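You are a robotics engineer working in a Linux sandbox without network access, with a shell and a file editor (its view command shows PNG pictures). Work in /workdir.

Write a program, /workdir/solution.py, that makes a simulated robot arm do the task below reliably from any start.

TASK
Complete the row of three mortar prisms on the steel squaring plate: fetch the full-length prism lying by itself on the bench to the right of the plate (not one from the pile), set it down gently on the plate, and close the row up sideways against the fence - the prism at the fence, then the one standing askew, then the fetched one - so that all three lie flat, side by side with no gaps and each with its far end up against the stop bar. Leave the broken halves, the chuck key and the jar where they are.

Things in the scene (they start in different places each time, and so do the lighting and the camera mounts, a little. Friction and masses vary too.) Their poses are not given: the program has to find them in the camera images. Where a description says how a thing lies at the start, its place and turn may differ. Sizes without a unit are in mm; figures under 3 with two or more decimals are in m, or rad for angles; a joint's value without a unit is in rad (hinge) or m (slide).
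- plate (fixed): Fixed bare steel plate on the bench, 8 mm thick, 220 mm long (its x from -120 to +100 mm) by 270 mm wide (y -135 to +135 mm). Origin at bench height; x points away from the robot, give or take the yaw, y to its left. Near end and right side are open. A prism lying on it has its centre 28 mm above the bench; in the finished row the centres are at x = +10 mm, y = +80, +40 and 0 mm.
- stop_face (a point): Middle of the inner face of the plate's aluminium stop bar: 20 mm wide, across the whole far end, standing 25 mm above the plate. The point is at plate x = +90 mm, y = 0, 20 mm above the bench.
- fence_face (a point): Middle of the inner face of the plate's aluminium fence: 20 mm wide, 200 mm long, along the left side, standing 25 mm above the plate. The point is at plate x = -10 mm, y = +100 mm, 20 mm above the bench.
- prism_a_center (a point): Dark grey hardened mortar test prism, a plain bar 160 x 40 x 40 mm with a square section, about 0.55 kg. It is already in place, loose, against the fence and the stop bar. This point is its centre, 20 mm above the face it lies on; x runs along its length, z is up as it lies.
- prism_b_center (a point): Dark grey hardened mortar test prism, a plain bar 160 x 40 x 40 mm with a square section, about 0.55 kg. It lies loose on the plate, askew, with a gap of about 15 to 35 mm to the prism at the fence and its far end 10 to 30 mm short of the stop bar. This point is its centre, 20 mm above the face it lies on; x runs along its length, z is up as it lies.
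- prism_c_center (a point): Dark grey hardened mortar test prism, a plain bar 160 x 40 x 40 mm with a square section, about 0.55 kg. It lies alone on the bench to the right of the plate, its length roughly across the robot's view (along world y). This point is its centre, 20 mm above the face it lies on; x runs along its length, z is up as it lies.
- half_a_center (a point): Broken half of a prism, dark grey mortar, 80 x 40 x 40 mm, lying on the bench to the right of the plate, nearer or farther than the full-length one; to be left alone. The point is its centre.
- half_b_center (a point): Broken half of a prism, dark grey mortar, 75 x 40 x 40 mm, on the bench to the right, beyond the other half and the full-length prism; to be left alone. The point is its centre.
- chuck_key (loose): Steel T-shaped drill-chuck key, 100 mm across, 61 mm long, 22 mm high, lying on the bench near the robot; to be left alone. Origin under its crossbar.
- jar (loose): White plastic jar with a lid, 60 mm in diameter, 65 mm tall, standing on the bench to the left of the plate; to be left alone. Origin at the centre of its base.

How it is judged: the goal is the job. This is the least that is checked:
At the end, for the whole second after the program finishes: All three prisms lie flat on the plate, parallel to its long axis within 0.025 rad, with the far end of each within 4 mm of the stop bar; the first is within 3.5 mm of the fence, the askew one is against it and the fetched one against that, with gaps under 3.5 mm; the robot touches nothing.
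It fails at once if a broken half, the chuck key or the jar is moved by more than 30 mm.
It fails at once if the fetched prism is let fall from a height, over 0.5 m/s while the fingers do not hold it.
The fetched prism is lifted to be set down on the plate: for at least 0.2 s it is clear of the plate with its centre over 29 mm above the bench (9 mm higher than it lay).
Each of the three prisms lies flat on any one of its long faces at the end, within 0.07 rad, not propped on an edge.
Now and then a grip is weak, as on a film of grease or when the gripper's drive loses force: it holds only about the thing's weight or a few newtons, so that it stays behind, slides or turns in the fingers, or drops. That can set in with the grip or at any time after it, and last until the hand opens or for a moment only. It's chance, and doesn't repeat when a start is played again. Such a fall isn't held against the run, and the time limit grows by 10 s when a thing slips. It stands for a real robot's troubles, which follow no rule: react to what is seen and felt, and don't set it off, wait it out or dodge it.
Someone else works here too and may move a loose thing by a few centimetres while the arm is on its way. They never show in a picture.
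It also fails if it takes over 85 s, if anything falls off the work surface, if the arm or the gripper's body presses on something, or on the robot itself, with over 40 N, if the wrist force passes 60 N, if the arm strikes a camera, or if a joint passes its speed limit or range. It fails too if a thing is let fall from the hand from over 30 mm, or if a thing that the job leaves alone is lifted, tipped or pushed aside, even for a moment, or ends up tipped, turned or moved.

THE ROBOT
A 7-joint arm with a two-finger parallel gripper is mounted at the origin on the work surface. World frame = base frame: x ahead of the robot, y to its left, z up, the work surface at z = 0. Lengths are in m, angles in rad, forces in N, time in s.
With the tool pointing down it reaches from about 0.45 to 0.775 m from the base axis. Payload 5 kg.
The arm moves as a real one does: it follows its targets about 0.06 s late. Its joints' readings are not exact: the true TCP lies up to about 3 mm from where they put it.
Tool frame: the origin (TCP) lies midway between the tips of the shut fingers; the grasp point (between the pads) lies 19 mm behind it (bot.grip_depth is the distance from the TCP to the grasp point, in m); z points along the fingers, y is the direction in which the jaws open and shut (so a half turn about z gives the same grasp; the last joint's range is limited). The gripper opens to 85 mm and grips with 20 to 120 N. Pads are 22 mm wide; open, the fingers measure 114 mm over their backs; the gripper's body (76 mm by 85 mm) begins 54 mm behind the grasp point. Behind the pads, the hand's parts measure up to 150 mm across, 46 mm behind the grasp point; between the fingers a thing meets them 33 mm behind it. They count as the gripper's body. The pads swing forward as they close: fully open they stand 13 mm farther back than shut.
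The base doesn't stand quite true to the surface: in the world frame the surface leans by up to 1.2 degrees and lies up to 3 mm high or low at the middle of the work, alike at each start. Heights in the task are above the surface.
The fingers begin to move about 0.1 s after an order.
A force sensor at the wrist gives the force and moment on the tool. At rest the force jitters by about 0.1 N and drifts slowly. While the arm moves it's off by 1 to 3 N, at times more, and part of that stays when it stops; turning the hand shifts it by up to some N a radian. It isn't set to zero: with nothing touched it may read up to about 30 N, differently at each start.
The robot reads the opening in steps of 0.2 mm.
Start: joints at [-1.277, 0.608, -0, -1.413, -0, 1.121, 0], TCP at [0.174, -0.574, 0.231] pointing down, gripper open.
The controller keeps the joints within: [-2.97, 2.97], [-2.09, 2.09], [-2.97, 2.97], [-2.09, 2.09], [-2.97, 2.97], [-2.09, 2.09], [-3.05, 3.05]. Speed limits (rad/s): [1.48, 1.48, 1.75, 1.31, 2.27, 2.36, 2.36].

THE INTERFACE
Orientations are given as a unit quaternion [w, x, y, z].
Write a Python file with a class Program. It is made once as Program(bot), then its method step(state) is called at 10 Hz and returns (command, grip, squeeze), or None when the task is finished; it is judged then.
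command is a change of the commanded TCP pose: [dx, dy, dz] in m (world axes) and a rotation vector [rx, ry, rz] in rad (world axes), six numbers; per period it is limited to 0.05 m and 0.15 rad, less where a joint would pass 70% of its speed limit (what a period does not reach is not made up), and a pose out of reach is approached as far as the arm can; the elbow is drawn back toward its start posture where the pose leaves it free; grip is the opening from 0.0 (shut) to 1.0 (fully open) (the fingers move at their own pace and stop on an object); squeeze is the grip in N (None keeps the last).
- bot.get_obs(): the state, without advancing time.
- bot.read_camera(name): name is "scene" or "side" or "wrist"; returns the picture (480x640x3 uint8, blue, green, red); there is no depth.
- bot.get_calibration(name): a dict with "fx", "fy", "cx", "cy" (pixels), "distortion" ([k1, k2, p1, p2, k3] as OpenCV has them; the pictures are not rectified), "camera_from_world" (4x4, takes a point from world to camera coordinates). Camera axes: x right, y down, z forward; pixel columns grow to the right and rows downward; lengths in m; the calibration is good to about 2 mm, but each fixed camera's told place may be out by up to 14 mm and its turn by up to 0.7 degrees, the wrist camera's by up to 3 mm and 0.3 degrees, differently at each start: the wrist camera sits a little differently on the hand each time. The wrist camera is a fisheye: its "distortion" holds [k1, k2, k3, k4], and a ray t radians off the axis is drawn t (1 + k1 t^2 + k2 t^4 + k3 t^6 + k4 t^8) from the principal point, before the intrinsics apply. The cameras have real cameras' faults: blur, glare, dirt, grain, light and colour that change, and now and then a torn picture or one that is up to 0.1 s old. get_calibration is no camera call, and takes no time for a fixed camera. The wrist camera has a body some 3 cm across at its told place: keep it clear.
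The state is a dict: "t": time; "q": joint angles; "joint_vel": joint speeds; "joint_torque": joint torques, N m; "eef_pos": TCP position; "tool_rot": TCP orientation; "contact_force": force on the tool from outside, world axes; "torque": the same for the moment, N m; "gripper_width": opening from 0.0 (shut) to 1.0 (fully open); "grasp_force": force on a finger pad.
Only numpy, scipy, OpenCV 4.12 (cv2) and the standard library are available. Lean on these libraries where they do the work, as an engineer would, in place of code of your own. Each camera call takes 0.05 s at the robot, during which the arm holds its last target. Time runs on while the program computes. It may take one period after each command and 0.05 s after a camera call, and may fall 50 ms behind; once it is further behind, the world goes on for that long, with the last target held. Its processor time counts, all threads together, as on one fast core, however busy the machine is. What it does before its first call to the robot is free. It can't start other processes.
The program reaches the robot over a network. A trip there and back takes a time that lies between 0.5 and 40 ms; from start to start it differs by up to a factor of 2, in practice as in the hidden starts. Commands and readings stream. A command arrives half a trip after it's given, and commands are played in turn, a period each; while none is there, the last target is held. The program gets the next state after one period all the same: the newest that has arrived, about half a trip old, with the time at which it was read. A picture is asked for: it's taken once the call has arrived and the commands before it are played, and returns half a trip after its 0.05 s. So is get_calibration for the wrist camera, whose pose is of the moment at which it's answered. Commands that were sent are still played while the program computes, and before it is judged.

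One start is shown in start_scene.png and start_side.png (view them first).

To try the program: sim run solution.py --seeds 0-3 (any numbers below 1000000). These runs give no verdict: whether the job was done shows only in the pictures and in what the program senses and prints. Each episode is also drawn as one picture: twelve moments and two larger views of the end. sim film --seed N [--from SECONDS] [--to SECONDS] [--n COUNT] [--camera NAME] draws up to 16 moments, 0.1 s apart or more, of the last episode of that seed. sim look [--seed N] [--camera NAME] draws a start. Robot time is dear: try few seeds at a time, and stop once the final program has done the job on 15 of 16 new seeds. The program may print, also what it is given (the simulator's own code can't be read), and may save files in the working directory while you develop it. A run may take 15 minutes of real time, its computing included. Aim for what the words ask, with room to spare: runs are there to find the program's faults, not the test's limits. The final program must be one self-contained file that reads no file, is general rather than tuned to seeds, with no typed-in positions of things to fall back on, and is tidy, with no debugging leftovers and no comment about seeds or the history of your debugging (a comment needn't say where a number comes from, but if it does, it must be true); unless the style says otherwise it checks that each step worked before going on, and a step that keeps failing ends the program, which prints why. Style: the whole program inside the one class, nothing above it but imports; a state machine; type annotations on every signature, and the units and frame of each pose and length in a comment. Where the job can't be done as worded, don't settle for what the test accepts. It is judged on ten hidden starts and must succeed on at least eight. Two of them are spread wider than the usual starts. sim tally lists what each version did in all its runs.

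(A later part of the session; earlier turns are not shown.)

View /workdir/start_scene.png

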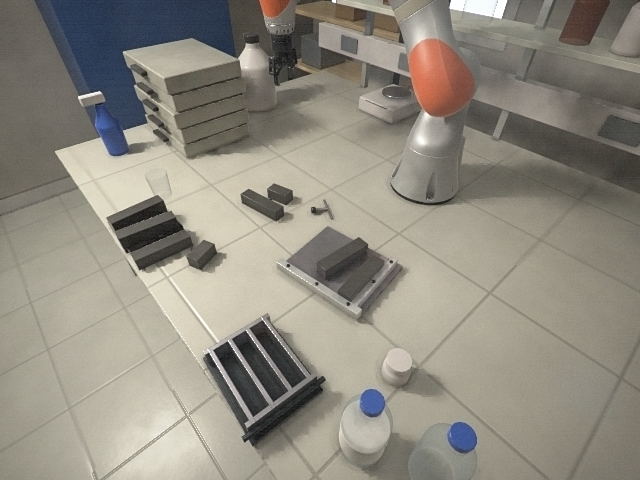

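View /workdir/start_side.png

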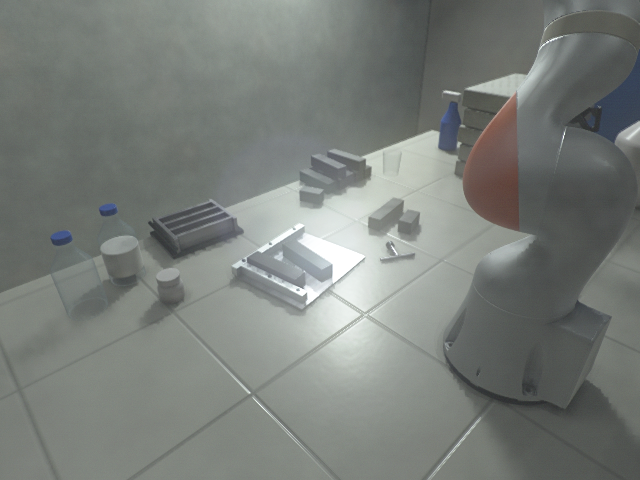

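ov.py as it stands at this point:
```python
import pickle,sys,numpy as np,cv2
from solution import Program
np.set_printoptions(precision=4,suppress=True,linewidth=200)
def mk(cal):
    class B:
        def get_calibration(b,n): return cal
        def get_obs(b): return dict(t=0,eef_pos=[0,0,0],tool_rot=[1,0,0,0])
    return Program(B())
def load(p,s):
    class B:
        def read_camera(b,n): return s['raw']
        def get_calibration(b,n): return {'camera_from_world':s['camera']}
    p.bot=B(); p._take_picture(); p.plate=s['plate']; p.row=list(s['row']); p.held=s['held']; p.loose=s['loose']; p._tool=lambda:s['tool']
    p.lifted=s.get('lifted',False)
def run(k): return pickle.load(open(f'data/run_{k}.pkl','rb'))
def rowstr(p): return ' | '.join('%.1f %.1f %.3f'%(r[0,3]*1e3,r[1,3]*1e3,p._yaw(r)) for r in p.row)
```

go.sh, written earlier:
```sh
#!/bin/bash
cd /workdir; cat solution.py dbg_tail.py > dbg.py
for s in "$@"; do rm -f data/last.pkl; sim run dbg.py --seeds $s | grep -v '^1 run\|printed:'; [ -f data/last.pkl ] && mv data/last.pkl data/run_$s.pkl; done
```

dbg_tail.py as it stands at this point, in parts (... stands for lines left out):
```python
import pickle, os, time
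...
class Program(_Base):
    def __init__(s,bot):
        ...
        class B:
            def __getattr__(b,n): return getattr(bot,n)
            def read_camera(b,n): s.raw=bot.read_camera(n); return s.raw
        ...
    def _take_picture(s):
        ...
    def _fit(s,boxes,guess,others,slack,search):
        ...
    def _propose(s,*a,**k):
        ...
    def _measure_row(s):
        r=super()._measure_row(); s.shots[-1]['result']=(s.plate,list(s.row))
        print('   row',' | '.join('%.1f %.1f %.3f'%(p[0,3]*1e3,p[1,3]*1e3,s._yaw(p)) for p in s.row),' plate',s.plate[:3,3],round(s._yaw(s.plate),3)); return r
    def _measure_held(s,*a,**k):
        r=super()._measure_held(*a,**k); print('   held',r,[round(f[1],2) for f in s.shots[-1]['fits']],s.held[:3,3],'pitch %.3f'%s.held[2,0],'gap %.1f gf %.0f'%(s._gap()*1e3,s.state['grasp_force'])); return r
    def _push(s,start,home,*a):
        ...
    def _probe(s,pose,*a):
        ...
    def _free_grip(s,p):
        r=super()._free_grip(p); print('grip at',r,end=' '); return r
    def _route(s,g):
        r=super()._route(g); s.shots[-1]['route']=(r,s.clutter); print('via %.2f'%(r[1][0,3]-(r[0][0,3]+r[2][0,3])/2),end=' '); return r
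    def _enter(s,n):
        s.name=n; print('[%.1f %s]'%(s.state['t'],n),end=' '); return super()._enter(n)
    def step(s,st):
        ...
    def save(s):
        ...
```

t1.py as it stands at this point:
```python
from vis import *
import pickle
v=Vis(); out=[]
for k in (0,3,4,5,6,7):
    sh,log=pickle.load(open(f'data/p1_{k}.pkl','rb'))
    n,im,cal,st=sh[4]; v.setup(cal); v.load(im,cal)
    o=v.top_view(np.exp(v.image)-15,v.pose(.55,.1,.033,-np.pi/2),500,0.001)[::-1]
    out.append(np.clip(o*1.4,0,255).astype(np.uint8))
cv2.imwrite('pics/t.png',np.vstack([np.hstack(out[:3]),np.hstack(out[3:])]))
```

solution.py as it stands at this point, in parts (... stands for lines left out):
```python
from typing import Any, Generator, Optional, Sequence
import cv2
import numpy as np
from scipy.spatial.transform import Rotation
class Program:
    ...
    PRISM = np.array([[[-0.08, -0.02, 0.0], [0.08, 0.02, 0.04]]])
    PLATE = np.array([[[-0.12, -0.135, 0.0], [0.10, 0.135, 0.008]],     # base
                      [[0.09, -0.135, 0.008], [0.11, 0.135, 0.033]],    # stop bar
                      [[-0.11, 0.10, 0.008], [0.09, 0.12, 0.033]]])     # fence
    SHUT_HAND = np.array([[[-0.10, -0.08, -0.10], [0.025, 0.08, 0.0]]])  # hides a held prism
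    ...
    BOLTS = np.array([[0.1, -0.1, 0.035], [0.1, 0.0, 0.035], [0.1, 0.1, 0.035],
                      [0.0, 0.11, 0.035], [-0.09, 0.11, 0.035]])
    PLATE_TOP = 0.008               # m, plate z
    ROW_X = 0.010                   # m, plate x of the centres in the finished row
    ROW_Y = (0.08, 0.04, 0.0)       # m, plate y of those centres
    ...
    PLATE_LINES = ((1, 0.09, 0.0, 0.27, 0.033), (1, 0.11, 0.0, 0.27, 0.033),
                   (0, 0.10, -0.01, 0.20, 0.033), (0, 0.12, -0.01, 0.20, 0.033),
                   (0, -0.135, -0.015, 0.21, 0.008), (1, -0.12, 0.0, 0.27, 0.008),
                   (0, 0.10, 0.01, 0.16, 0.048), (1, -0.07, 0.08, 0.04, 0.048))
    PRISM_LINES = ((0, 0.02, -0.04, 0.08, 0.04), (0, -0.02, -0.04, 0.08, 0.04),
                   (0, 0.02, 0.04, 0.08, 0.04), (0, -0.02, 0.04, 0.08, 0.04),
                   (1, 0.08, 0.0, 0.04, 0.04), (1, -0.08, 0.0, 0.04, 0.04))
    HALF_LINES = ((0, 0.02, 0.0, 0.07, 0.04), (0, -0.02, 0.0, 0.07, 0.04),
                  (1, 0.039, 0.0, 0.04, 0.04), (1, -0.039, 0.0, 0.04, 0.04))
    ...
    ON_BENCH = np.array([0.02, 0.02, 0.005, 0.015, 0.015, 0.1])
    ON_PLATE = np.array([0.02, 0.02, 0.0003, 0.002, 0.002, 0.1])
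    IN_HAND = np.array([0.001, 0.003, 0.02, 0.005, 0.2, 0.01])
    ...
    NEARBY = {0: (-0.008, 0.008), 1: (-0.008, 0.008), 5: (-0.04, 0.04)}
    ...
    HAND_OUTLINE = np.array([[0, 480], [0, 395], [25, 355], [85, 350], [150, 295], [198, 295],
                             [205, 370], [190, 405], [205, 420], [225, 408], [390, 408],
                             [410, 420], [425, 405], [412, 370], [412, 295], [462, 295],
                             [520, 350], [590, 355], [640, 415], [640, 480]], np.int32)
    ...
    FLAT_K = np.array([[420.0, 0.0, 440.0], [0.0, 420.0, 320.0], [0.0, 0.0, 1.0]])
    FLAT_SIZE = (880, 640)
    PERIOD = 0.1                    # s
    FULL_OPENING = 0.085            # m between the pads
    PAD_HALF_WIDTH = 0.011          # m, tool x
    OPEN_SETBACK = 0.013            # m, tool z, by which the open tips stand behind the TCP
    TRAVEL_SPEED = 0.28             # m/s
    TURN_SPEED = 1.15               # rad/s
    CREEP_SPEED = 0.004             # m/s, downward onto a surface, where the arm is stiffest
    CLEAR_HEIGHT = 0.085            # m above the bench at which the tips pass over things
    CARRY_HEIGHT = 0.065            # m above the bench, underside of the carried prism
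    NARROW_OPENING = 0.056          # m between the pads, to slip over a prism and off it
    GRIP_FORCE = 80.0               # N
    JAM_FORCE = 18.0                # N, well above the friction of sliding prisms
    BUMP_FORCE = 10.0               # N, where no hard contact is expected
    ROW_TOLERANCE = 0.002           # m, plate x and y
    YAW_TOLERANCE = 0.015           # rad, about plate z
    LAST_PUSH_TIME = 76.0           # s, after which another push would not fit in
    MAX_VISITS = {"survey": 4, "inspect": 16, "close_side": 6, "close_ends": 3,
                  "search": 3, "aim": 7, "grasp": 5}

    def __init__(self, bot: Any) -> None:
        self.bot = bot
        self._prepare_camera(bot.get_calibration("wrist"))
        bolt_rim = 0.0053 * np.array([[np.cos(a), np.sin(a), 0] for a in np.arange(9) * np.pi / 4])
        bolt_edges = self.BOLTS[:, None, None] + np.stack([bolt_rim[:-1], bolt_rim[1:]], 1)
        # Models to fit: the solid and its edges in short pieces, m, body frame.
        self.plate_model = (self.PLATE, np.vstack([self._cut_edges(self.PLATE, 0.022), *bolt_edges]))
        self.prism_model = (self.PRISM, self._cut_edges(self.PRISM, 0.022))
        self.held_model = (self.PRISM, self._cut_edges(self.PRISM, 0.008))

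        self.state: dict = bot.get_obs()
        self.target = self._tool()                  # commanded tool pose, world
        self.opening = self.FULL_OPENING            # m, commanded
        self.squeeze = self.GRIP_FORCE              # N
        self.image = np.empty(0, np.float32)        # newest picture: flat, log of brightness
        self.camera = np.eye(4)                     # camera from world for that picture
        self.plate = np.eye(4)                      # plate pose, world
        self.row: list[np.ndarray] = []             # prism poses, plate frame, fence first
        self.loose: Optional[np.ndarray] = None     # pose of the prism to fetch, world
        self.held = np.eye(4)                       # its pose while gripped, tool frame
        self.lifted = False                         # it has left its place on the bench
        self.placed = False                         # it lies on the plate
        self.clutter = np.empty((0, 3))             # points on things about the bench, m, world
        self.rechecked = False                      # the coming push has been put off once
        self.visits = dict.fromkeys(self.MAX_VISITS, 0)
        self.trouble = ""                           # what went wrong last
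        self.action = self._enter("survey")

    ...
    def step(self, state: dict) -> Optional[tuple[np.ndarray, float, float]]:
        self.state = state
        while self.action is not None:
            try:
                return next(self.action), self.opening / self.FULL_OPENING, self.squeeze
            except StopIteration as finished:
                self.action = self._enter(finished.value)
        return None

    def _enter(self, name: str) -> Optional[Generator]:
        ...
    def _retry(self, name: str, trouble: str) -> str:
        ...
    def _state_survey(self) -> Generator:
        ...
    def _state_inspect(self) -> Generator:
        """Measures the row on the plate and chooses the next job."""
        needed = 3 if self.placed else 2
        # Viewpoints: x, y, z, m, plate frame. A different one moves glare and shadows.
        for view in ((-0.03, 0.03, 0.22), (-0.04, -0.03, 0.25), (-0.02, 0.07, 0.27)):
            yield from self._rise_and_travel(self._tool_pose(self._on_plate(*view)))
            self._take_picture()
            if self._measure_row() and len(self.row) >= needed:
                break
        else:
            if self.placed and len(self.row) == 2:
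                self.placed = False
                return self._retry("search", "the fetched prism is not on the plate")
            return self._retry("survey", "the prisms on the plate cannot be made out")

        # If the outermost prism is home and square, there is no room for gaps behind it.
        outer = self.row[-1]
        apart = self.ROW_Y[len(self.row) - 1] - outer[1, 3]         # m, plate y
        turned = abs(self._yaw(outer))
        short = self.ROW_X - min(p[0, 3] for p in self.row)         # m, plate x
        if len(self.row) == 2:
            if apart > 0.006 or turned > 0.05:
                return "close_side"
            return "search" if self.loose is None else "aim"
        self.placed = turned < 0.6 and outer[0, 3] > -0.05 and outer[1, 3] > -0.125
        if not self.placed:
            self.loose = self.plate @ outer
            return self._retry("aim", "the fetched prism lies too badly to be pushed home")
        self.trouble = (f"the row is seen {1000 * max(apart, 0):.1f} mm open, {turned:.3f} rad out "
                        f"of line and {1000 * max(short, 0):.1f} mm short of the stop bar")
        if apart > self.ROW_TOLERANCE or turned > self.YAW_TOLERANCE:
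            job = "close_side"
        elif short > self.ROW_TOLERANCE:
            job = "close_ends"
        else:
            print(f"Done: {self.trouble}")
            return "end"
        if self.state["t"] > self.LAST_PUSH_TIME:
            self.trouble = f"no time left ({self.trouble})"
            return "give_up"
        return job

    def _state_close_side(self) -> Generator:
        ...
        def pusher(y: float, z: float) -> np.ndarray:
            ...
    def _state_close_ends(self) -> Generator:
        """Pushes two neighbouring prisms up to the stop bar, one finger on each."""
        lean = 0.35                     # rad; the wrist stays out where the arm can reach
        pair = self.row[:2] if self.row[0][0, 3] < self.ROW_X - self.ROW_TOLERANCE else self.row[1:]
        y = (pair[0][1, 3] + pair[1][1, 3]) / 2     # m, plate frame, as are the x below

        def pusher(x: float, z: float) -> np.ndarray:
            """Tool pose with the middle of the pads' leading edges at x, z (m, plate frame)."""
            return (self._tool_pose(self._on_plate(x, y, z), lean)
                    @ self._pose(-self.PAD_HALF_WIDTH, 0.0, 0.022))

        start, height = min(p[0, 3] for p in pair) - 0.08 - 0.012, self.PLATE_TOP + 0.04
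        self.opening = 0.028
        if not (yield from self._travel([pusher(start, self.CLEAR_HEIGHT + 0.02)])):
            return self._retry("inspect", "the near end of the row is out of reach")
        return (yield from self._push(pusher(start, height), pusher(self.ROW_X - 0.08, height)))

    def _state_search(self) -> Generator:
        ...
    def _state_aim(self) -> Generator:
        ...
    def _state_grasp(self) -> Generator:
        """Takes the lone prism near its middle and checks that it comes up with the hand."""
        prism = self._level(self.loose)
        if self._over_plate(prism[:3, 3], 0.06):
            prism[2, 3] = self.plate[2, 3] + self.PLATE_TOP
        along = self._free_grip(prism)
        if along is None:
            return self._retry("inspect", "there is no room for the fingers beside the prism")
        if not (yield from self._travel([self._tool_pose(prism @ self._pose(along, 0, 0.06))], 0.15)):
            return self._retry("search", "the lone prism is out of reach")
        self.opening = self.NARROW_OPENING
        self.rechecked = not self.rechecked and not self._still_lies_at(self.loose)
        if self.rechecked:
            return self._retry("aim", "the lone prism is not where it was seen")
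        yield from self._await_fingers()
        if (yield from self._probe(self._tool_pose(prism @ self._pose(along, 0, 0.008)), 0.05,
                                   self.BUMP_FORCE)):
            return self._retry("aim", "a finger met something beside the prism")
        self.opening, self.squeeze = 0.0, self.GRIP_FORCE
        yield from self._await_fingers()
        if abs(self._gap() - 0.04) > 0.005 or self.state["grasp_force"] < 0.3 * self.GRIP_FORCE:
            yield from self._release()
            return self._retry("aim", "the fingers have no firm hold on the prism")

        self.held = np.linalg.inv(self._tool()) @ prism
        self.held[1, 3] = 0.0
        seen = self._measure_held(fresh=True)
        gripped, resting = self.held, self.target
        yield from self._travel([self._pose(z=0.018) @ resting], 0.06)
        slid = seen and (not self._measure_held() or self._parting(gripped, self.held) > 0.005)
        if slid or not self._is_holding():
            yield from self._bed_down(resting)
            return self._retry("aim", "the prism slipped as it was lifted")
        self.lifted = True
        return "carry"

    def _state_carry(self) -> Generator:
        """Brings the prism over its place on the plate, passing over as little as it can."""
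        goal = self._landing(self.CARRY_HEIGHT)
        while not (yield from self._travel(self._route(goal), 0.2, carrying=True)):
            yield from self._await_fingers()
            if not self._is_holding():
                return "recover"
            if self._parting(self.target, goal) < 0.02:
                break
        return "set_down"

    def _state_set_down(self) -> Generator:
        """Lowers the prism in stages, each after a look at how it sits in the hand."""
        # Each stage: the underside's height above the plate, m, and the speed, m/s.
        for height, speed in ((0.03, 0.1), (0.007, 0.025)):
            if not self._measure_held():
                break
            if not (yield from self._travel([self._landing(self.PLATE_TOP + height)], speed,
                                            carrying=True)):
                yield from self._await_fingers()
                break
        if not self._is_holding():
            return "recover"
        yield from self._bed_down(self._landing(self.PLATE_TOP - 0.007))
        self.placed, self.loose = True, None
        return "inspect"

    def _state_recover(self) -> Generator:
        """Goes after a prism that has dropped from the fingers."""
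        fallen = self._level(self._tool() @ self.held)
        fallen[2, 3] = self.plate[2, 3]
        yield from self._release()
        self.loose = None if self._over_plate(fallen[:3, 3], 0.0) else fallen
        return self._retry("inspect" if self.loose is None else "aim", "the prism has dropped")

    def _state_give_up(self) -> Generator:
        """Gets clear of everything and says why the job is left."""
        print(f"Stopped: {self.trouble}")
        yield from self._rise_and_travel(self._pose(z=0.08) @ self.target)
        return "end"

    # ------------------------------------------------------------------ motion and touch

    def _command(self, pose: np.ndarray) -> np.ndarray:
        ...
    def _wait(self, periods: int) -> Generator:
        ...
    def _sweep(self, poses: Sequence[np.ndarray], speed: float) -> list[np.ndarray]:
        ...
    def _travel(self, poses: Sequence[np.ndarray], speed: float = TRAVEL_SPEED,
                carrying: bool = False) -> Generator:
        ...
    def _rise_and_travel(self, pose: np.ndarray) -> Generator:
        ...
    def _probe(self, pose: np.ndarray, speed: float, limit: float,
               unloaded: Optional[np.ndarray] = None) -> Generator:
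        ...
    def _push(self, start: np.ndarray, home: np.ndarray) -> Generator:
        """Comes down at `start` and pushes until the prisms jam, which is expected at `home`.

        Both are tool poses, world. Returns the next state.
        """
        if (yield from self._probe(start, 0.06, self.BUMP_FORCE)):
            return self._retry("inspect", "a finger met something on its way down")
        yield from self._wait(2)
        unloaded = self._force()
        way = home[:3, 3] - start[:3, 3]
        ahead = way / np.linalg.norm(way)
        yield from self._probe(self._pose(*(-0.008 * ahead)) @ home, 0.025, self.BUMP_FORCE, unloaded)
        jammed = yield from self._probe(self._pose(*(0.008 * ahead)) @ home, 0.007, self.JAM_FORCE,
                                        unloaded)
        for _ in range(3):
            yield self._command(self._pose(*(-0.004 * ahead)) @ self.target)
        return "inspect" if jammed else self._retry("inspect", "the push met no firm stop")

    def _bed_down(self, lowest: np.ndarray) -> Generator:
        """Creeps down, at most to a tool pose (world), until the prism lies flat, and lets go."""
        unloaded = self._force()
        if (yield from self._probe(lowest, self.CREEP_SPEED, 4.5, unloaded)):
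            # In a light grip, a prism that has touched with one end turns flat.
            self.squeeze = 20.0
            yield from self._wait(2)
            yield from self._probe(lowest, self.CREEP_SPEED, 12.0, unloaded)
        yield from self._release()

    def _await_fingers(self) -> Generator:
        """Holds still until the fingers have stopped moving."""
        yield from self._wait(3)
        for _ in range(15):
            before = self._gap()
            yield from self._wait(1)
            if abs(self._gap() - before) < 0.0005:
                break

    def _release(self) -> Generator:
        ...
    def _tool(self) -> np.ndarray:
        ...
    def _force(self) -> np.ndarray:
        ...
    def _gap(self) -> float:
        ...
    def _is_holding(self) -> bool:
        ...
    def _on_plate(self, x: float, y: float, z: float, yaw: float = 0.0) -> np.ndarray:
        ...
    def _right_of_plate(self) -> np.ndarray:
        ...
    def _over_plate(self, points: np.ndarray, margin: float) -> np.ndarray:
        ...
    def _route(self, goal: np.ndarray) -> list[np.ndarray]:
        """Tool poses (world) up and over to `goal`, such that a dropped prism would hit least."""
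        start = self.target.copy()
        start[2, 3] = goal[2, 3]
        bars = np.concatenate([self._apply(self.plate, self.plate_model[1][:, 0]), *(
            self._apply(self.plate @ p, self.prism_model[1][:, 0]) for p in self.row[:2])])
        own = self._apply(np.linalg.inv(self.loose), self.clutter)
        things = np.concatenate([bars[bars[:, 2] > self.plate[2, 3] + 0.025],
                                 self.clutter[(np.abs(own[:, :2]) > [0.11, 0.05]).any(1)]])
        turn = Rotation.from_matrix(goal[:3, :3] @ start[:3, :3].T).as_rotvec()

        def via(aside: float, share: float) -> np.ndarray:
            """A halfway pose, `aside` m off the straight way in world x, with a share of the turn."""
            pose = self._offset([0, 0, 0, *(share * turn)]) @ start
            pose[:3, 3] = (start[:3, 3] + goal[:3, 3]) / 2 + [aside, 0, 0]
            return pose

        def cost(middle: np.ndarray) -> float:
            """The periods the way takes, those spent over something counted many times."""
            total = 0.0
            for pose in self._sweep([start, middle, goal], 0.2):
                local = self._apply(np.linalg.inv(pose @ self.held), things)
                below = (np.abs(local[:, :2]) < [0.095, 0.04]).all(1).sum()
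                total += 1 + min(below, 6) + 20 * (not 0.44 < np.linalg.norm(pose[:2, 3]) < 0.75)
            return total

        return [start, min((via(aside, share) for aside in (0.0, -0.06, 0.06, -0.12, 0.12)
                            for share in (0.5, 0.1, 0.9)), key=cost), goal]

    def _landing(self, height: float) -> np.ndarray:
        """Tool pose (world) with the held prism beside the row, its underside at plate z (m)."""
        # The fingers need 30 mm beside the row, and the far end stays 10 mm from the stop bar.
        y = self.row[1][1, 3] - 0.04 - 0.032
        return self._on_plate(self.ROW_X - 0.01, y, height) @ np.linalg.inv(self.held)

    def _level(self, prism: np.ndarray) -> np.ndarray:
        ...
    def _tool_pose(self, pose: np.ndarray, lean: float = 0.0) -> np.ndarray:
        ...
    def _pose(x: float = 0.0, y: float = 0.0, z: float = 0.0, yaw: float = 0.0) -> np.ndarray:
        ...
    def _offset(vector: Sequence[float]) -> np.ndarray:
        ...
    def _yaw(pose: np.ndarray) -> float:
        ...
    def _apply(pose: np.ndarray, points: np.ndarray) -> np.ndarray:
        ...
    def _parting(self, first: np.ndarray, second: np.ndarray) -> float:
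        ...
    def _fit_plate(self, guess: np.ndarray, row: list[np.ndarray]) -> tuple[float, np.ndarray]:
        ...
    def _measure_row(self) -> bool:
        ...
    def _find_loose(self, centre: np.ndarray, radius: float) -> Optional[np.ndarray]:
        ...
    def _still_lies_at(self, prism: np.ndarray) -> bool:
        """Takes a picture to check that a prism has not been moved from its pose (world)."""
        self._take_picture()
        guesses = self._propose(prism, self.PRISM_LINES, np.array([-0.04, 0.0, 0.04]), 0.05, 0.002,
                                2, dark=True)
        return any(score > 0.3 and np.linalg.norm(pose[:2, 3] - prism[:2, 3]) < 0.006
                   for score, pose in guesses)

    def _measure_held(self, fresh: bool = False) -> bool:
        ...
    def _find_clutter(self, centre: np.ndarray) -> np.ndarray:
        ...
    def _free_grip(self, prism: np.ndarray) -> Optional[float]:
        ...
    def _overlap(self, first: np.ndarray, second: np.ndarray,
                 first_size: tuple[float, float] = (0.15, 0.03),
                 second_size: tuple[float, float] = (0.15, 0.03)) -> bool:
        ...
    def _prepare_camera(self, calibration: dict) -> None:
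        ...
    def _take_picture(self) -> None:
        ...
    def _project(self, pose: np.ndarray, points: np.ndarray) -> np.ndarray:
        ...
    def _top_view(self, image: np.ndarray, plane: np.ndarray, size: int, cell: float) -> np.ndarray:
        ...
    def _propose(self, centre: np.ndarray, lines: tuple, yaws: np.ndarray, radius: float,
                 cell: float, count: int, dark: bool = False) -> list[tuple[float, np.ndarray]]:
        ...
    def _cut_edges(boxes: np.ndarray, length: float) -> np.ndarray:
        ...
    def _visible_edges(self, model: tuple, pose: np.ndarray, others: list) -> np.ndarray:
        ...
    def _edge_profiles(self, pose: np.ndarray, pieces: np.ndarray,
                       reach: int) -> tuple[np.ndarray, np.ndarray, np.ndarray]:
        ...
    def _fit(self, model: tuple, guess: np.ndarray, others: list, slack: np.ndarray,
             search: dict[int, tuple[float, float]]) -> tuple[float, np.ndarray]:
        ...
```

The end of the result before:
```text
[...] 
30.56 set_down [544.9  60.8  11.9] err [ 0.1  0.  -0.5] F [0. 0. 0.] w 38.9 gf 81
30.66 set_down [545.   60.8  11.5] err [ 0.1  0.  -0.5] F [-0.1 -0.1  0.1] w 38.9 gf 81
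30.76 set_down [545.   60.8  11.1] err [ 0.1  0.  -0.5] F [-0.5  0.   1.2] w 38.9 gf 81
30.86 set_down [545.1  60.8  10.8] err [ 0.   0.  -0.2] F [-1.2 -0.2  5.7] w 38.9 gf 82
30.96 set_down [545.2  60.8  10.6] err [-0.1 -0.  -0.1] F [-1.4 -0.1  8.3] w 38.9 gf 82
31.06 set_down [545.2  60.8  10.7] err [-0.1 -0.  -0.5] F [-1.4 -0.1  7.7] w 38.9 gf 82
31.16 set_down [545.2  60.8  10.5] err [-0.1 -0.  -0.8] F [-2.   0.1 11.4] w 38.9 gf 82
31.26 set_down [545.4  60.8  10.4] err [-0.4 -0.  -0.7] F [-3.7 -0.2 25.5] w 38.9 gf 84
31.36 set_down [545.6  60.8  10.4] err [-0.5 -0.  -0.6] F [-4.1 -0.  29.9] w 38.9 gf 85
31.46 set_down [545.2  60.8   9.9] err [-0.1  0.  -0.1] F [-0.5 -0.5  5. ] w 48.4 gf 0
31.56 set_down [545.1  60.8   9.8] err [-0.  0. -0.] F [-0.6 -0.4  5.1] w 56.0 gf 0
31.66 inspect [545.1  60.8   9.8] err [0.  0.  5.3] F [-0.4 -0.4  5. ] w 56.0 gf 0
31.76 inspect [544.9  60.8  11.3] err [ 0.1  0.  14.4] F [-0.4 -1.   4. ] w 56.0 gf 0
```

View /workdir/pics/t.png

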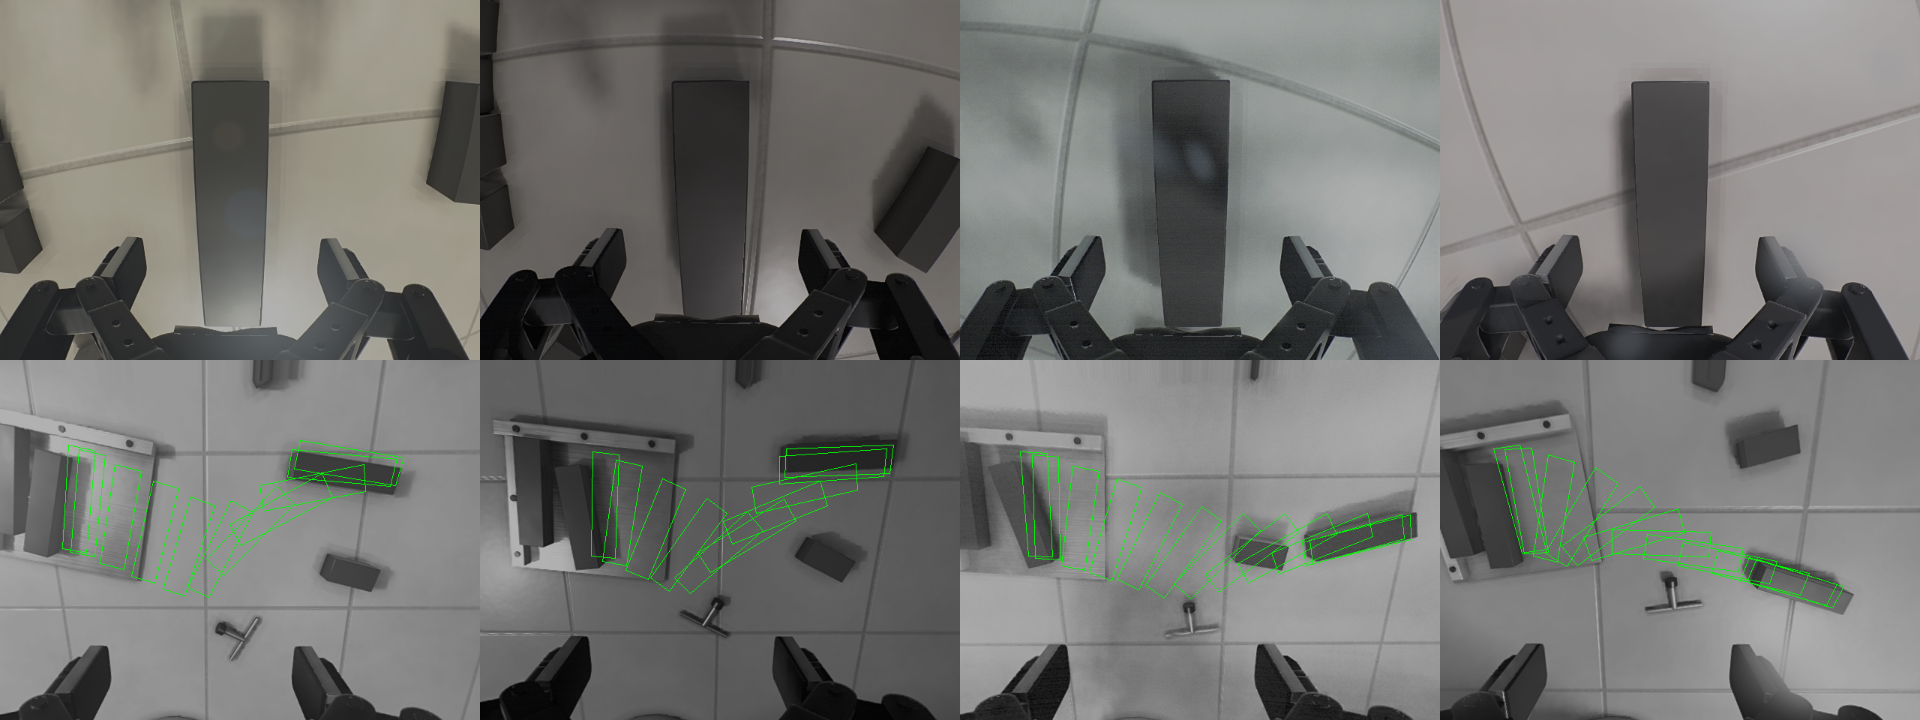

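```bash
cd /workdir; python3 - <<'E'
exec(open('ed.py').read())
block("        guesses = self._propose(prism, self.PRISM_LINES, np.array([-0.04","    def _measure_held",'''        others = [(self.PLATE, self.plate)] + [(self.PRISM, self.plate @ p) for p in self.row
                                               if not self._overlap(self.plate @ p, prism)]
        _, pose = self._fit(self.prism_model, prism, others, self.ON_BENCH, {})
        pieces = self._visible_edges(self.prism_model, pose, others)
        pieces = pieces[pieces[:, :, 2].min(1) > 0.039]
        ends = pieces[:, 0, 0] == pieces[:, 1, 0]
        if ends.all() or not ends.any() or self._parting(prism, pose) > 0.007:
            return False
        contrast = self._edge_profiles(pose, pieces, 2)[1].max(1)
        return min(np.median(contrast[ends]), np.median(contrast[~ends])) > 0.06

''')
block("    def _bed_down","    def _await_fingers",'''    def _bed_down(self, resting: np.ndarray) -> Generator:
        """Creeps down until the prism lies flat, as expected at a tool pose (world); lets go."""
        unloaded, lowest = self._force(), self._pose(z=-0.007) @ resting
        yield from self._probe(lowest, self.CREEP_SPEED, 4.5, unloaded)
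        if self.target[2, 3] > resting[2, 3] + 0.003:
            # It has sunk or swung in the fingers. If only one end is down, pressing turns it flat.
            yield from self._wait(2)
            yield from self._probe(lowest, self.CREEP_SPEED, 14.0, unloaded)
        yield from self._release()

''')
rep("self._landing(self.PLATE_TOP - 0.007))","self._landing(self.PLATE_TOP))")
rep("GRIP_FORCE = 80.0","GRIP_FORCE = 50.0")
rep("        self.squeeze = self.GRIP_FORCE              # N\n","")
rep("self.FULL_OPENING, self.squeeze","self.FULL_OPENING, self.GRIP_FORCE")
rep("self.opening, self.squeeze = 0.0, self.GRIP_FORCE","self.opening = 0.0")
rep("(-0.008 * ahead)) @ home, 0.025","(-0.009 * ahead)) @ home, 0.025")
block("        while not (yield from self._travel(self._route(goal)","    def _state_set_down",'''        lifted = self.target.copy()
        lifted[2, 3] = goal[2, 3]
        for path in ([lifted], [self._detour(lifted, goal), goal]):
            if not (yield from self._travel(path, 0.2, carrying=True)):
                yield from self._await_fingers()
                # The grip may have given way for a moment only.
                if not (self._is_holding() and (yield from self._travel(path[-1:], 0.1))):
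                    return "recover"
        return "set_down"

''')
block("    def _route","        bars =",'''    def _detour(self, start: np.ndarray, goal: np.ndarray) -> np.ndarray:
        """A tool pose (world) between two others by which a dropped prism would hit least."""
''')
block("        def via(aside","        def cost",'''        def via(share: float, aside: float, turned: float) -> np.ndarray:
            """The pose a share along the way, `aside` m off it in world x, a share turned."""
            pose = self._offset([0, 0, 0, *(turned * turn)]) @ start
            pose[:3, 3] = (1 - share) * start[:3, 3] + share * goal[:3, 3] + [aside, 0, 0]
            return pose

''')
rep("self._sweep([start, middle, goal], 0.2):","self._sweep([start, middle, goal], 0.2):")
block("        return [start, min((via","    def _landing",'''        return min((via(share, aside, turned) for aside in (0.0, -0.06, 0.06, -0.12, 0.12)
                    for share, turned in ((0.5, 0.5), (0.5, 0.1), (0.5, 0.9), (0.1, 0.0), (0.25, 0.0))),
                   key=cost)

''')
block("    def _state_recover","    def _state_give_up",'''    def _state_recover(self) -> Generator:
        """Goes after a prism that has dropped from the fingers."""
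        if self._is_holding():
            self.trouble = "the arm cannot bring the prism to the plate; it is still in the hand"
            return "give_up"
        fallen = self._level(self._tool() @ self.held)
        fallen[2, 3] = self.plate[2, 3]
        yield from self._release()
        self.loose = None if self._over_plate(fallen[:3, 3], 0.0) else fallen
        return self._retry("inspect" if self.loose is None else "aim", "the prism has dropped")

''')
rep("        yield from self._rise_and_travel(self._pose(z=0.08) @ self.target)\n","        if not self._is_holding():\n            yield from self._rise_and_travel(self._pose(z=0.08) @ self.target)\n")
save()
d=open('dbg_tail.py').read()
i=d.index("    def _route"); j=d.index("    def _enter(")
d=d[:i]+"""    def _detour(s,a,g):
        r=super()._detour(a,g); s.shots[-1]['route']=(r,s.clutter); return r
"""+d[j:]
open('dbg_tail.py','w').write(d)
E
cat > t6.py <<'E'
from ov import *
import time
out=[]
for k in (2,5,6,8,3,0,7,4):
    L,shots,cal=run(k); p=mk(cal); prev=''
    for s in shots:
        load(p,s)
        T=p.plate@p.row[-1] if s['name']=='close_side' else p.loose if s['name']=='grasp' and prev=='aim' and k in (2,5,6,8) else None
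        prev=s['name']
        if T is not None: print(k,s['name'],p._still_lies_at(T),[int(p._still_lies_at(T@p._pose(*d))) for d in ((.02,0),(-.02,0),(.03,0),(-.03,0),(0,.015),(0,-.02),(.012,.012))])
for k in (2,5,6,8):
    L,shots,cal=run(k); p=mk(cal)
    s=[s for s in shots if 'route' in s][0]; load(p,s); r,p.clutter=s['route']; p.target=r[0]
    t=time.process_time(); v=p._detour(r[0],r[2]); print(time.process_time()-t); held=p.held
    load(p,shots[0]); o=cv2.cvtColor((np.exp(p.image)-15).clip(0,255).astype(np.uint8),cv2.COLOR_GRAY2BGR)
    for T in p._sweep([v,r[2]],.2)[::3]:
        P=T@held; P[2,3]=0.0
        cv2.polylines(o,[p._project(P,np.array([[-.08,-.02,.03],[.08,-.02,.03],[.08,.02,.03],[-.08,.02,.03]])).astype(np.int32)],True,(0,255,0))
    out.append(o[60:420,160:800])
cv2.imwrite('pics/t.png',np.vstack([np.hstack(out[:2]),np.hstack(out[2:])]))
E
python3 t6.py
```

View /workdir/pics/t.png

```text
2 close_side True [0, 0, 0, 0, 0, 0, 0]
2 grasp True [0, 0, 0, 0, 0, 0, 0]
2 grasp True [0, 0, 0, 0, 0, 0, 0]
2 close_side True [1, 1, 0, 0, 0, 0, 0]
5 close_side False [0, 0, 0, 0, 0, 0, 0]
5 grasp True [1, 0, 0, 0, 0, 0, 0]
5 grasp True [1, 0, 0, 0, 0, 0, 0]
5 close_side False [0, 0, 0, 0, 0, 0, 0]
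6 close_side True [0, 0, 0, 0, 0, 0, 0]
6 grasp True [0, 0, 0, 1, 0, 0, 0]
6 close_side True [1, 0, 0, 0, 0, 0, 0]
8 close_side True [0, 0, 0, 0, 0, 0, 0]
8 grasp True [0, 0, 0, 0, 0, 0, 0]
8 grasp True [0, 0, 0, 0, 0, 0, 0]
8 close_side True [1, 1, 0, 0, 0, 0, 0]
3 close_side True [0, 0, 0, 0, 0, 0, 0]
3 close_side True [0, 0, 0, 0, 0, 0, 0]
0 close_side True [0, 0, 0, 0, 0, 0, 0]
0 close_side True [0, 0, 0, 0, 0, 0, 0]
7 close_side True [0, 0, 0, 0, 0, 0, 0]
7 close_side True [0, 0, 0, 0, 0, 0, 0]
4 close_side True [0, 0, 0, 0, 0, 0, 0]
4 close_side True [1, 1, 0, 0, 0, 0, 0]
0.052703739999999666
0.05142512999999971
0.054853129999999695
0.05979774999999998
```

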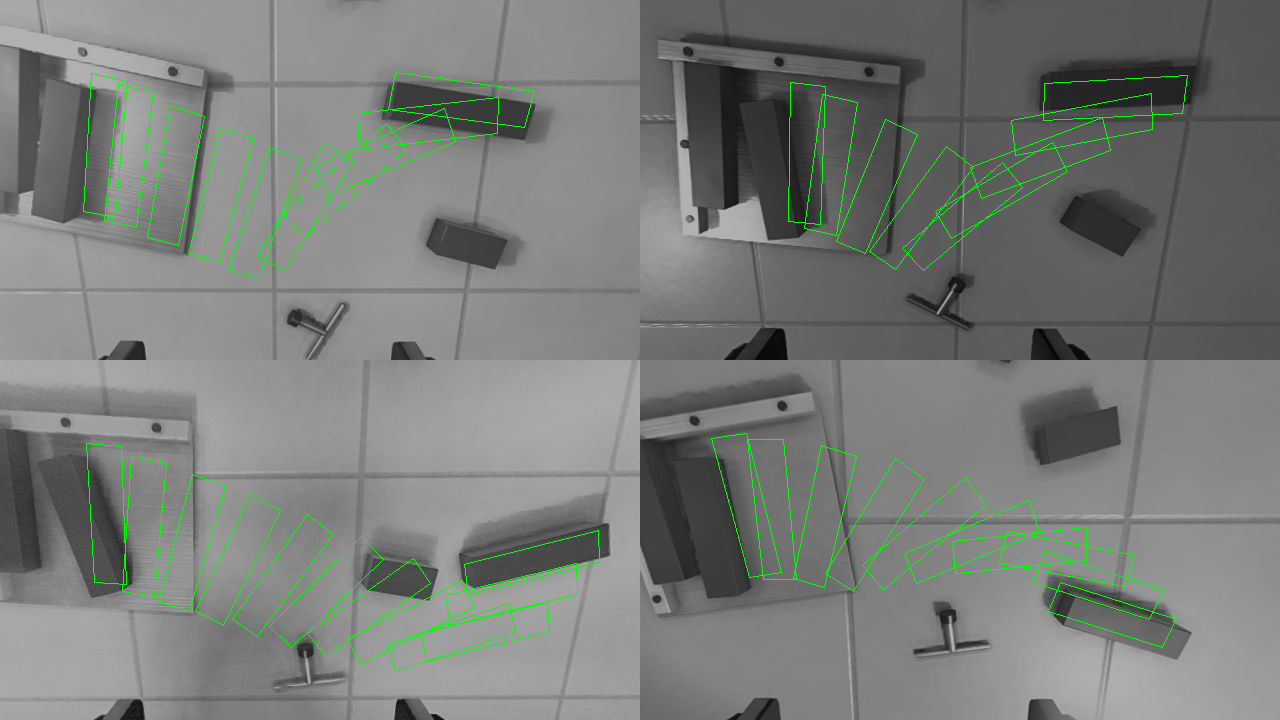

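```bash
cd /workdir; python3 - <<'E'
exec(open('ed.py').read())
rep("[self._detour(lifted, goal), goal]","self._route(lifted, goal)")
rep('''    def _detour(self, start: np.ndarray, goal: np.ndarray) -> np.ndarray:
        """A tool pose (world) between two others by which a dropped prism would hit least."""''','''    def _route(self, start: np.ndarray, goal: np.ndarray) -> list[np.ndarray]:
        """Tool poses (world) from `start` to `goal` along which a dropped prism would hit least."""''')
rep("def cost(middle: np.ndarray)","def cost(path: list[np.ndarray])")
rep("self._sweep([start, middle, goal], 0.2)","self._sweep(path, 0.2)")
block("        return min((via(share","    def _landing",'''        return min(([via(0.15, first, 0.0), via(0.6, second, turned), goal]
                    for first in (0.0, -0.05, 0.05, 0.1) for second in (0.0, -0.06, 0.06, -0.12)
                    for turned in (0.6, 0.2, 0.95)), key=cost)

''')
save()
d=open('dbg_tail.py').read().replace('_detour','_route').replace("(r,s.clutter)","([a]+r,s.clutter)")
open('dbg_tail.py','w').write(d)
t=open('t6.py').read().replace("v=p._detour(r[0],r[2])","v=p._route(r[0],r[-1])").replace("p._sweep([v,r[2]],.2)","p._sweep(v,.2)")
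t+='''
L,shots,cal=run(5); p=mk(cal)
for s in shots:
  if s['name']=='close_side':
    load(p,s); T=p.plate@p.row[-1]; others=[(p.PLATE,p.plate)]+[(p.PRISM,p.plate@r) for r in p.row[:-1]]
    q,P=p._fit(p.prism_model,T,others,p.ON_BENCH,{}); pc=p._visible_edges(p.prism_model,P,others); pc=pc[pc[:,:,2].min(1)>.039]
    print(q,p._parting(T,P),p._edge_profiles(P,pc,2)[1].max(1),(np.linalg.inv(T)@P)[:3,3]); cv2.imwrite('pics/t1.png',s['raw']*2)
'''
open('t6.py','w').write(t)
E
python3 t6.py | tail -8
```

View /workdir/pics/t.png

```text
4 close_side True [0, 0, 0, 0, 0, 0, 0]
4 close_side True [1, 1, 0, 0, 0, 0, 0]
0.10844171999999963
0.09763705000000034
0.10065455000000023
0.11524914999999991
0.266388863325119 0.0022167540892149484 [0.0142 0.0283 0.0247 0.029  0.0337 0.0446 0.0258 0.0026 0.0033 0.0047 0.0066 0.005  0.0042 0.0037 0.2034 0.4801 0.3576 0.3509] [-0.0015 -0.0006  0.0015]
0.18433429300785065 0.002173717117730414 [0.0213 0.0255 0.0259 0.0229 0.0239 0.0197 0.0127 0.0049 0.0076 0.0074 0.0053 0.006  0.0057 0.019  0.0188 0.0025 0.5211 0.4747] [0.0006 0.0019 0.0006]
```

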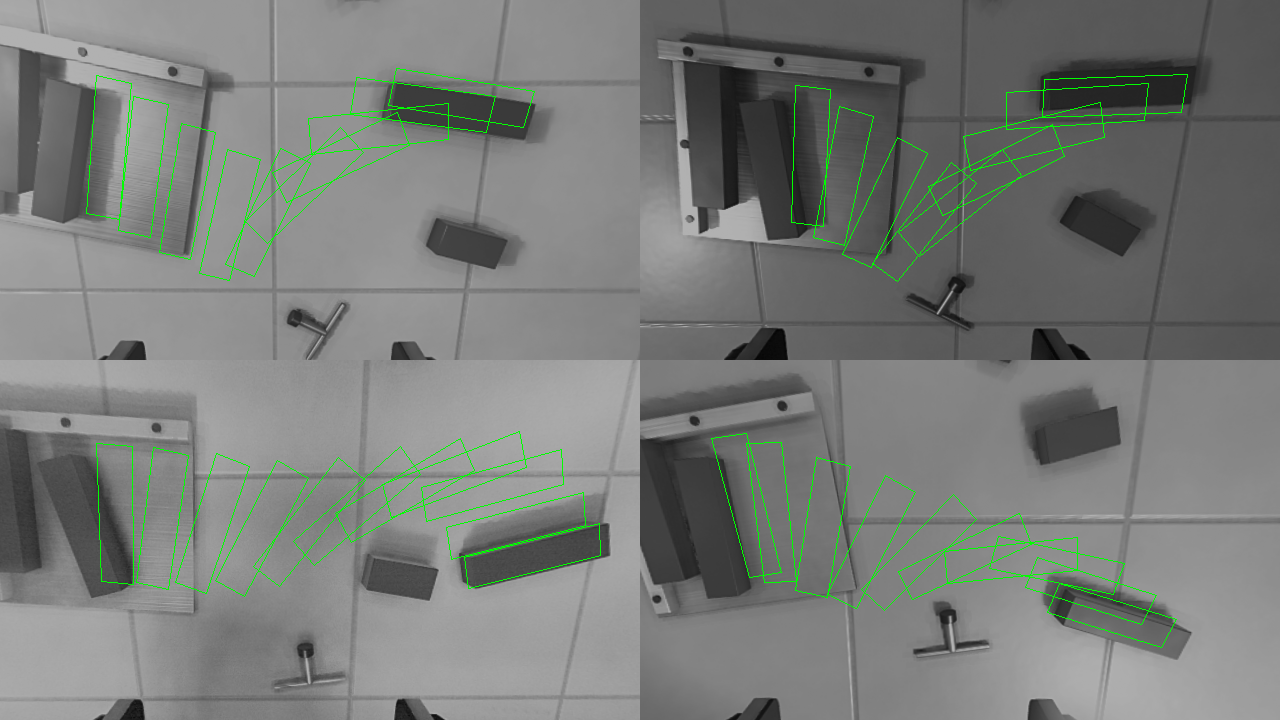

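```bash
cd /workdir; python3 - <<'E'
exec(open('ed.py').read())
rep("_, pose = self._fit(self.prism_model, prism, others, self.ON_BENCH, {})","_, pose = self._fit(self.prism_model, prism, others, self.ON_BENCH,\n                            {0: (-0.005, 0.005), 1: (-0.005, 0.005)})")
rep("self._parting(prism, pose) > 0.007","self._parting(prism, pose) > 0.008")
save()
E
python3 t6.py | head -23
```

```text
2 close_side True [0, 0, 0, 0, 0, 0, 0]
2 grasp True [0, 0, 0, 0, 0, 0, 0]
2 grasp False [0, 0, 0, 0, 0, 0, 0]
2 close_side True [1, 1, 0, 0, 0, 0, 0]
5 close_side True [0, 0, 0, 0, 0, 0, 0]
5 grasp True [1, 0, 0, 0, 0, 0, 0]
5 grasp True [1, 0, 0, 0, 0, 0, 0]
5 close_side True [1, 1, 0, 0, 0, 0, 0]
6 close_side True [0, 0, 0, 0, 0, 0, 0]
6 grasp True [0, 0, 0, 1, 0, 0, 0]
6 close_side True [1, 0, 0, 0, 0, 0, 0]
8 close_side True [0, 0, 0, 0, 0, 0, 0]
8 grasp True [0, 0, 0, 0, 0, 0, 0]
8 grasp True [0, 0, 0, 0, 0, 0, 0]
8 close_side True [1, 1, 0, 0, 0, 0, 0]
3 close_side True [1, 0, 0, 0, 0, 0, 0]
3 close_side True [1, 1, 1, 0, 0, 0, 0]
0 close_side True [0, 0, 0, 0, 0, 0, 0]
0 close_side True [0, 0, 0, 0, 0, 0, 0]
7 close_side True [0, 0, 0, 0, 0, 0, 0]
7 close_side True [1, 1, 0, 0, 0, 0, 0]
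4 close_side True [0, 1, 0, 0, 0, 0, 0]
4 close_side True [1, 1, 0, 0, 0, 0, 0]
```

```bash
cd /workdir; python3 - <<'E'
exec(open('ed.py').read())
rep("outer[0, 3] > -0.05 and","-0.05 < outer[0, 3] < 0.018 and")
save()
E
./go.sh 10 11 12 13 14 15 | cut -c1-230
```

```text
seed 10: stopped at 12.31 s: the force at the wrist passed 60 N (12.31 s, 1.04 s of it while the program computed)
  peaks (forces smoothed over 0.04 s; joint_speed as a share of its limit): {'wrist_N': 67.71, 'joint_speed': 0.62}
    [0.0 survey] [2.8 inspect]    row 9.2 79.3 0.001 | -36.2 -39.7 -1.171  plate [ 0.6072  0.046  -0.0044] -0.169
    [5.0 close_side] 7.2 s: the prism to be pushed is not where it was seen
    [7.2 inspect]    row 9.3 79.3 0.001 | -36.1 -39.7 -1.172  plate [ 0.6072  0.0452 -0.0045] -0.169
    [9.3 close_side] 
seed 10 drawn, picture: /workdir/pics/film_20_10.png
seed 11: ran (54.33 s, 1.82 s of it while the program computed)
  peaks (forces smoothed over 0.04 s; joint_speed as a share of its limit): {'wrist_N': 28.76, 'joint_speed': 0.59}
    [0.0 survey] [2.8 inspect]    row 9.0 79.7 0.001 | -15.2 -68.8 -0.181  plate [ 0.4542  0.0229 -0.0036] -0.23
    [5.0 close_side]    jam at 2.8 [15.8 inspect]    row 9.0 80.0 0.003 | -19.9 40.1 0.002  plate [ 0.4542  0.022  -0.0038] -0.231
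    [18.1 aim] [20.7 grasp] grip at 0.0    held True [0.82] [0.0002 0.0009 0.008 ] pitch -0.010 gap 39.2 gf 52
       held True [0.84, 0.84] [0.0003 0.0009 0.0083] pitch -0.014 gap 39.2 gf 51
    [25.0 carry] [28.7 set_down]    held True [0.84, 0.84] [0.0001 0.0011 0.0081] pitch -0.010 gap 39.2 gf 51
       held True [0.85, 0.85] [0.     0.001  0.0078] pitch -0.008 gap 39.2 gf 51
       touch, 6.2 to go [33.6 inspect]    row 8.9 79.9 0.003 | -20.2 40.0 0.002 | 1.7 -33.6 -0.002  plate [ 0.4541  0.0228 -0.0036] -0.231
    [35.3 close_side]    jam at 3.0 [42.8 inspect]    row 9.0 79.9 0.003 | -19.9 40.0 0.001 | 1.7 0.3 0.002  plate [ 0.4542  0.0222 -0.0038] -0.231
    [45.1 close_ends]    jam at 0.6 [51.2 inspect]    row 9.1 80.0 0.003 | 10.1 38.9 -0.003 | 10.0 0.2 0.002  plate [ 0.4541  0.0224 -0.0039] -0.23
    Done: the row is seen 0.0 mm open, 0.002 rad out of line and 0.9 mm short of the stop bar
    [52.7 end] 
seed 11 drawn, picture: /workdir/pics/film_21_11.png
seed 12: ran (52.55 s, 1.83 s of it while the program computed)
  peaks (forces smoothed over 0.04 s; joint_speed as a share of its limit): {'wrist_N': 25.41, 'joint_speed': 0.63}
    [0.0 survey] [2.8 inspect]    row 9.1 79.3 -0.000 | -0.7 -51.9 -0.486  plate [ 0.5352  0.0756 -0.0013] -0.157
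    [5.1 close_side]    jam at -0.0 [15.8 inspect]    row 8.9 80.1 0.000 | -9.0 40.5 0.004  plate [ 0.5353  0.0745 -0.0014] -0.157
    [18.1 aim] [20.4 grasp] grip at 0.0    held True [0.85] [0.0002 0.0001 0.0074] pitch 0.000 gap 39.2 gf 52
       held True [0.86, 0.86] [0.0003 0.0001 0.0076] pitch -0.002 gap 39.2 gf 52
    [24.7 carry] [28.2 set_down]    held True [0.77, 0.77] [ 0.0004 -0.0001  0.0081] pitch -0.007 gap 39.2 gf 51
       held True [0.8, 0.8] [ 0.0003 -0.0003  0.0078] pitch -0.005 gap 39.2 gf 51
       touch, 6.1 to go [33.1 inspect]    row 9.0 80.1 0.001 | -8.9 39.7 -0.002 | 9.0 -31.7 0.008  plate [ 0.535   0.0752 -0.0014] -0.157
    [34.8 close_side]    jam at 0.5 [41.9 inspect]    row 8.9 80.1 0.001 | -8.9 40.3 -0.003 | 1.9 0.5 0.005  plate [ 0.5353  0.0746 -0.0014] -0.157
    [44.2 close_ends]    jam at -1.9 [49.4 inspect]    row 9.1 80.1 0.001 | 9.9 40.3 -0.005 | 9.8 0.1 0.003  plate [ 0.5351  0.0751 -0.0015] -0.157
    Done: the row is seen 0.0 mm open, 0.003 rad out of line and 0.9 mm short of the stop bar
    [50.9 end] 
seed 12 drawn, picture: /workdir/pics/film_22_12.png
seed 13: ran (67.53 s, 2.0 s of it while the program computed)
  peaks (forces smoothed over 0.04 s; joint_speed as a share of its limit): {'wrist_N': 24.57, 'joint_speed': 0.59}; upsets: ['prism_c was moved 32 mm at 30.2 s']
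    [0.0 survey] [2.8 inspect]    row 8.8 79.7 0.001 | -40.2 -25.1 -0.887  plate [ 0.6086  0.0502 -0.0017] -0.116
    [5.1 close_side]    jam at 5.2 [17.4 inspect]    row 8.9 79.9 -0.000 | -73.0 40.1 -0.202  plate [ 0.6086  0.0491 -0.0019] -0.116
    [19.8 close_side]    jam at 4.2 [26.4 inspect]    row 8.9 80.0 0.002 | -78.0 40.0 -0.002  plate [ 0.6087  0.0491 -0.0019] -0.116
    [28.7 aim] [31.9 grasp] grip at 0.0    held True [0.86] [-0.0001  0.0016  0.0087] pitch -0.015 gap 39.2 gf 53
       held True [0.88, 0.88] [-0.0003  0.0017  0.0084] pitch -0.011 gap 39.2 gf 52
    [36.1 carry] [40.0 set_down]    held True [0.81, 0.81] [-0.0003  0.0016  0.0081] pitch -0.008 gap 39.2 gf 52
       held True [0.82, 0.82] [-0.0004  0.0015  0.008 ] pitch -0.008 gap 39.2 gf 52
       touch, 6.5 to go [44.9 inspect]    row 8.9 79.9 0.002 | -78.1 40.0 -0.003 | 2.6 -33.3 0.005  plate [ 0.6086  0.0498 -0.0019] -0.116
    [46.5 close_side]    jam at 3.3 [54.0 inspect]    row 8.9 80.1 0.004 | -77.8 39.9 -0.001 | 2.4 0.2 0.001  plate [ 0.6087  0.0491 -0.0019] -0.116
    [56.3 close_ends]    jam at -2.1 [64.4 inspect]    row 9.0 80.0 0.002 | 9.8 39.7 -0.004 | 9.8 0.2 0.004  plate [ 0.6085  0.0497 -0.0019] -0.116
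    Done: the row is seen 0.0 mm open, 0.004 rad out of line and 1.0 mm short of the stop bar
    [65.9 end] 
seed 13 drawn, picture: /workdir/pics/film_23_13.png
seed 14: ran (50.28 s, 1.77 s of it while the program computed)
  peaks (forces smoothed over 0.04 s; joint_speed as a share of its limit): {'wrist_N': 24.86, 'joint_speed': 0.52}
    [0.0 survey] [2.8 inspect]    row 8.9 79.6 -0.003 | -23.0 -4.1 -0.065  plate [ 0.5306  0.1548 -0.0028] 0.186
    [5.1 close_side]    jam at 1.3 [12.9 inspect]    row 9.1 80.3 -0.005 | -24.0 40.4 0.003  plate [ 0.5308  0.1536 -0.003 ] 0.185
    [15.2 aim] [17.6 grasp] grip at 0.0    held True [0.83] [-0.0002  0.0008  0.0081] pitch -0.014 gap 39.2 gf 50
       held True [0.84, 0.84] [-0.0002  0.0009  0.0081] pitch -0.013 gap 39.2 gf 51
    [21.8 carry] [25.1 set_down]    held True [0.75, 0.73] [-0.0002  0.0007  0.0069] pitch -0.004 gap 39.2 gf 51
       held True [0.72, 0.72] [-0.      0.0007  0.0074] pitch -0.009 gap 39.2 gf 51
       touch, 5.9 to go [30.0 inspect]    row 8.9 80.4 -0.003 | -24.1 40.3 0.002 | 1.1 -31.9 0.004  plate [ 0.5306  0.1542 -0.003 ] 0.185
    [31.7 close_side]    jam at 1.6 [38.8 inspect]    row 9.0 80.4 -0.004 | -24.0 40.9 0.010 | 1.3 0.4 -0.000  plate [ 0.5308  0.1536 -0.0031] 0.185
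    [41.1 close_ends]    jam at -0.2 [47.2 inspect]    row 9.3 82.3 -0.034 | 9.7 38.8 -0.014 | 9.8 0.2 0.001  plate [ 0.5305  0.154  -0.0032] 0.185
    Done: the row is seen 0.0 mm open, 0.001 rad out of line and 0.7 mm short of the stop bar
    [48.7 end] 
seed 14 drawn, picture: /workdir/pics/film_24_14.png
seed 15: ran (77.18 s, 2.46 s of it while the program computed)
  peaks (forces smoothed over 0.04 s; joint_speed as a share of its limit): {'wrist_N': 48.37, 'joint_speed': 0.66}
    [0.0 survey] [2.8 inspect]    row 9.2 79.4 -0.002 | -19.6 -35.7 1.262  plate [ 0.5953  0.1205 -0.002 ] -0.222
    [5.2 close_side] 7.4 s: the prism to be pushed is not where it was seen
    [7.4 inspect]    row 9.2 79.4 -0.001 | -19.7 -35.6 1.261  plate [ 0.5951  0.1199 -0.0019] -0.222
    [9.5 close_side]    jam at -48.9    jam at -43.1 [25.0 inspect]    row 9.3 80.3 -0.003 | 12.1 -2.5 0.609  plate [ 0.5956  0.1195 -0.0019] -0.223
    [27.3 close_side]    jam at -1.5 [36.3 inspect]    row 9.3 80.4 0.000 | 9.9 40.3 0.002  plate [ 0.5952  0.1195 -0.0019] -0.223
    [38.6 aim] [41.0 grasp] grip at 0.0    held True [0.76] [ 0.0001 -0.0022  0.0059] pitch 0.005 gap 39.2 gf 50
       held True [0.74, 0.74] [ 0.     -0.0023  0.0062] pitch 0.006 gap 39.2 gf 51
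    [45.2 carry] [48.9 set_down]    held True [0.61, 0.69] [-0.     -0.0023  0.0095] pitch 0.005 gap 39.2 gf 51
       held True [0.74, 0.74] [-0.     -0.0024  0.0095] pitch 0.005 gap 39.2 gf 51
       touch, 4.6 to go [54.2 inspect]    row 9.4 80.4 0.000 | 9.9 40.4 0.001 | 8.8 -31.3 0.001  plate [ 0.595   0.1201 -0.0019] -0.222
    [55.9 close_side] 58.0 s: the prism to be pushed is not where it was seen
    [58.0 inspect]    row 9.3 80.4 -0.001 | 9.8 40.4 -0.002 | 8.8 -31.3 0.002  plate [ 0.5954  0.1198 -0.002 ] -0.223
    [60.1 close_side]    jam at -1.7 [66.7 inspect]    row 9.4 84.6 -0.003 | 9.9 39.2 -0.003 | 0.5 0.4 0.001  plate [ 0.5955  0.1196 -0.0021] -0.223
    [69.0 close_ends]    jam at -0.4 [74.0 inspect]    row 9.4 80.3 -0.000 | 9.8 39.6 -0.002 | 9.7 -0.2 -0.007  plate [ 0.5951  0.1201 -0.0019] -0.223
    Done: the row is seen 0.2 mm open, 0.007 rad out of line and 0.6 mm short of the stop bar
    [75.5 end] 
seed 15 drawn, picture: /workdir/pics/film_25_15.png
```

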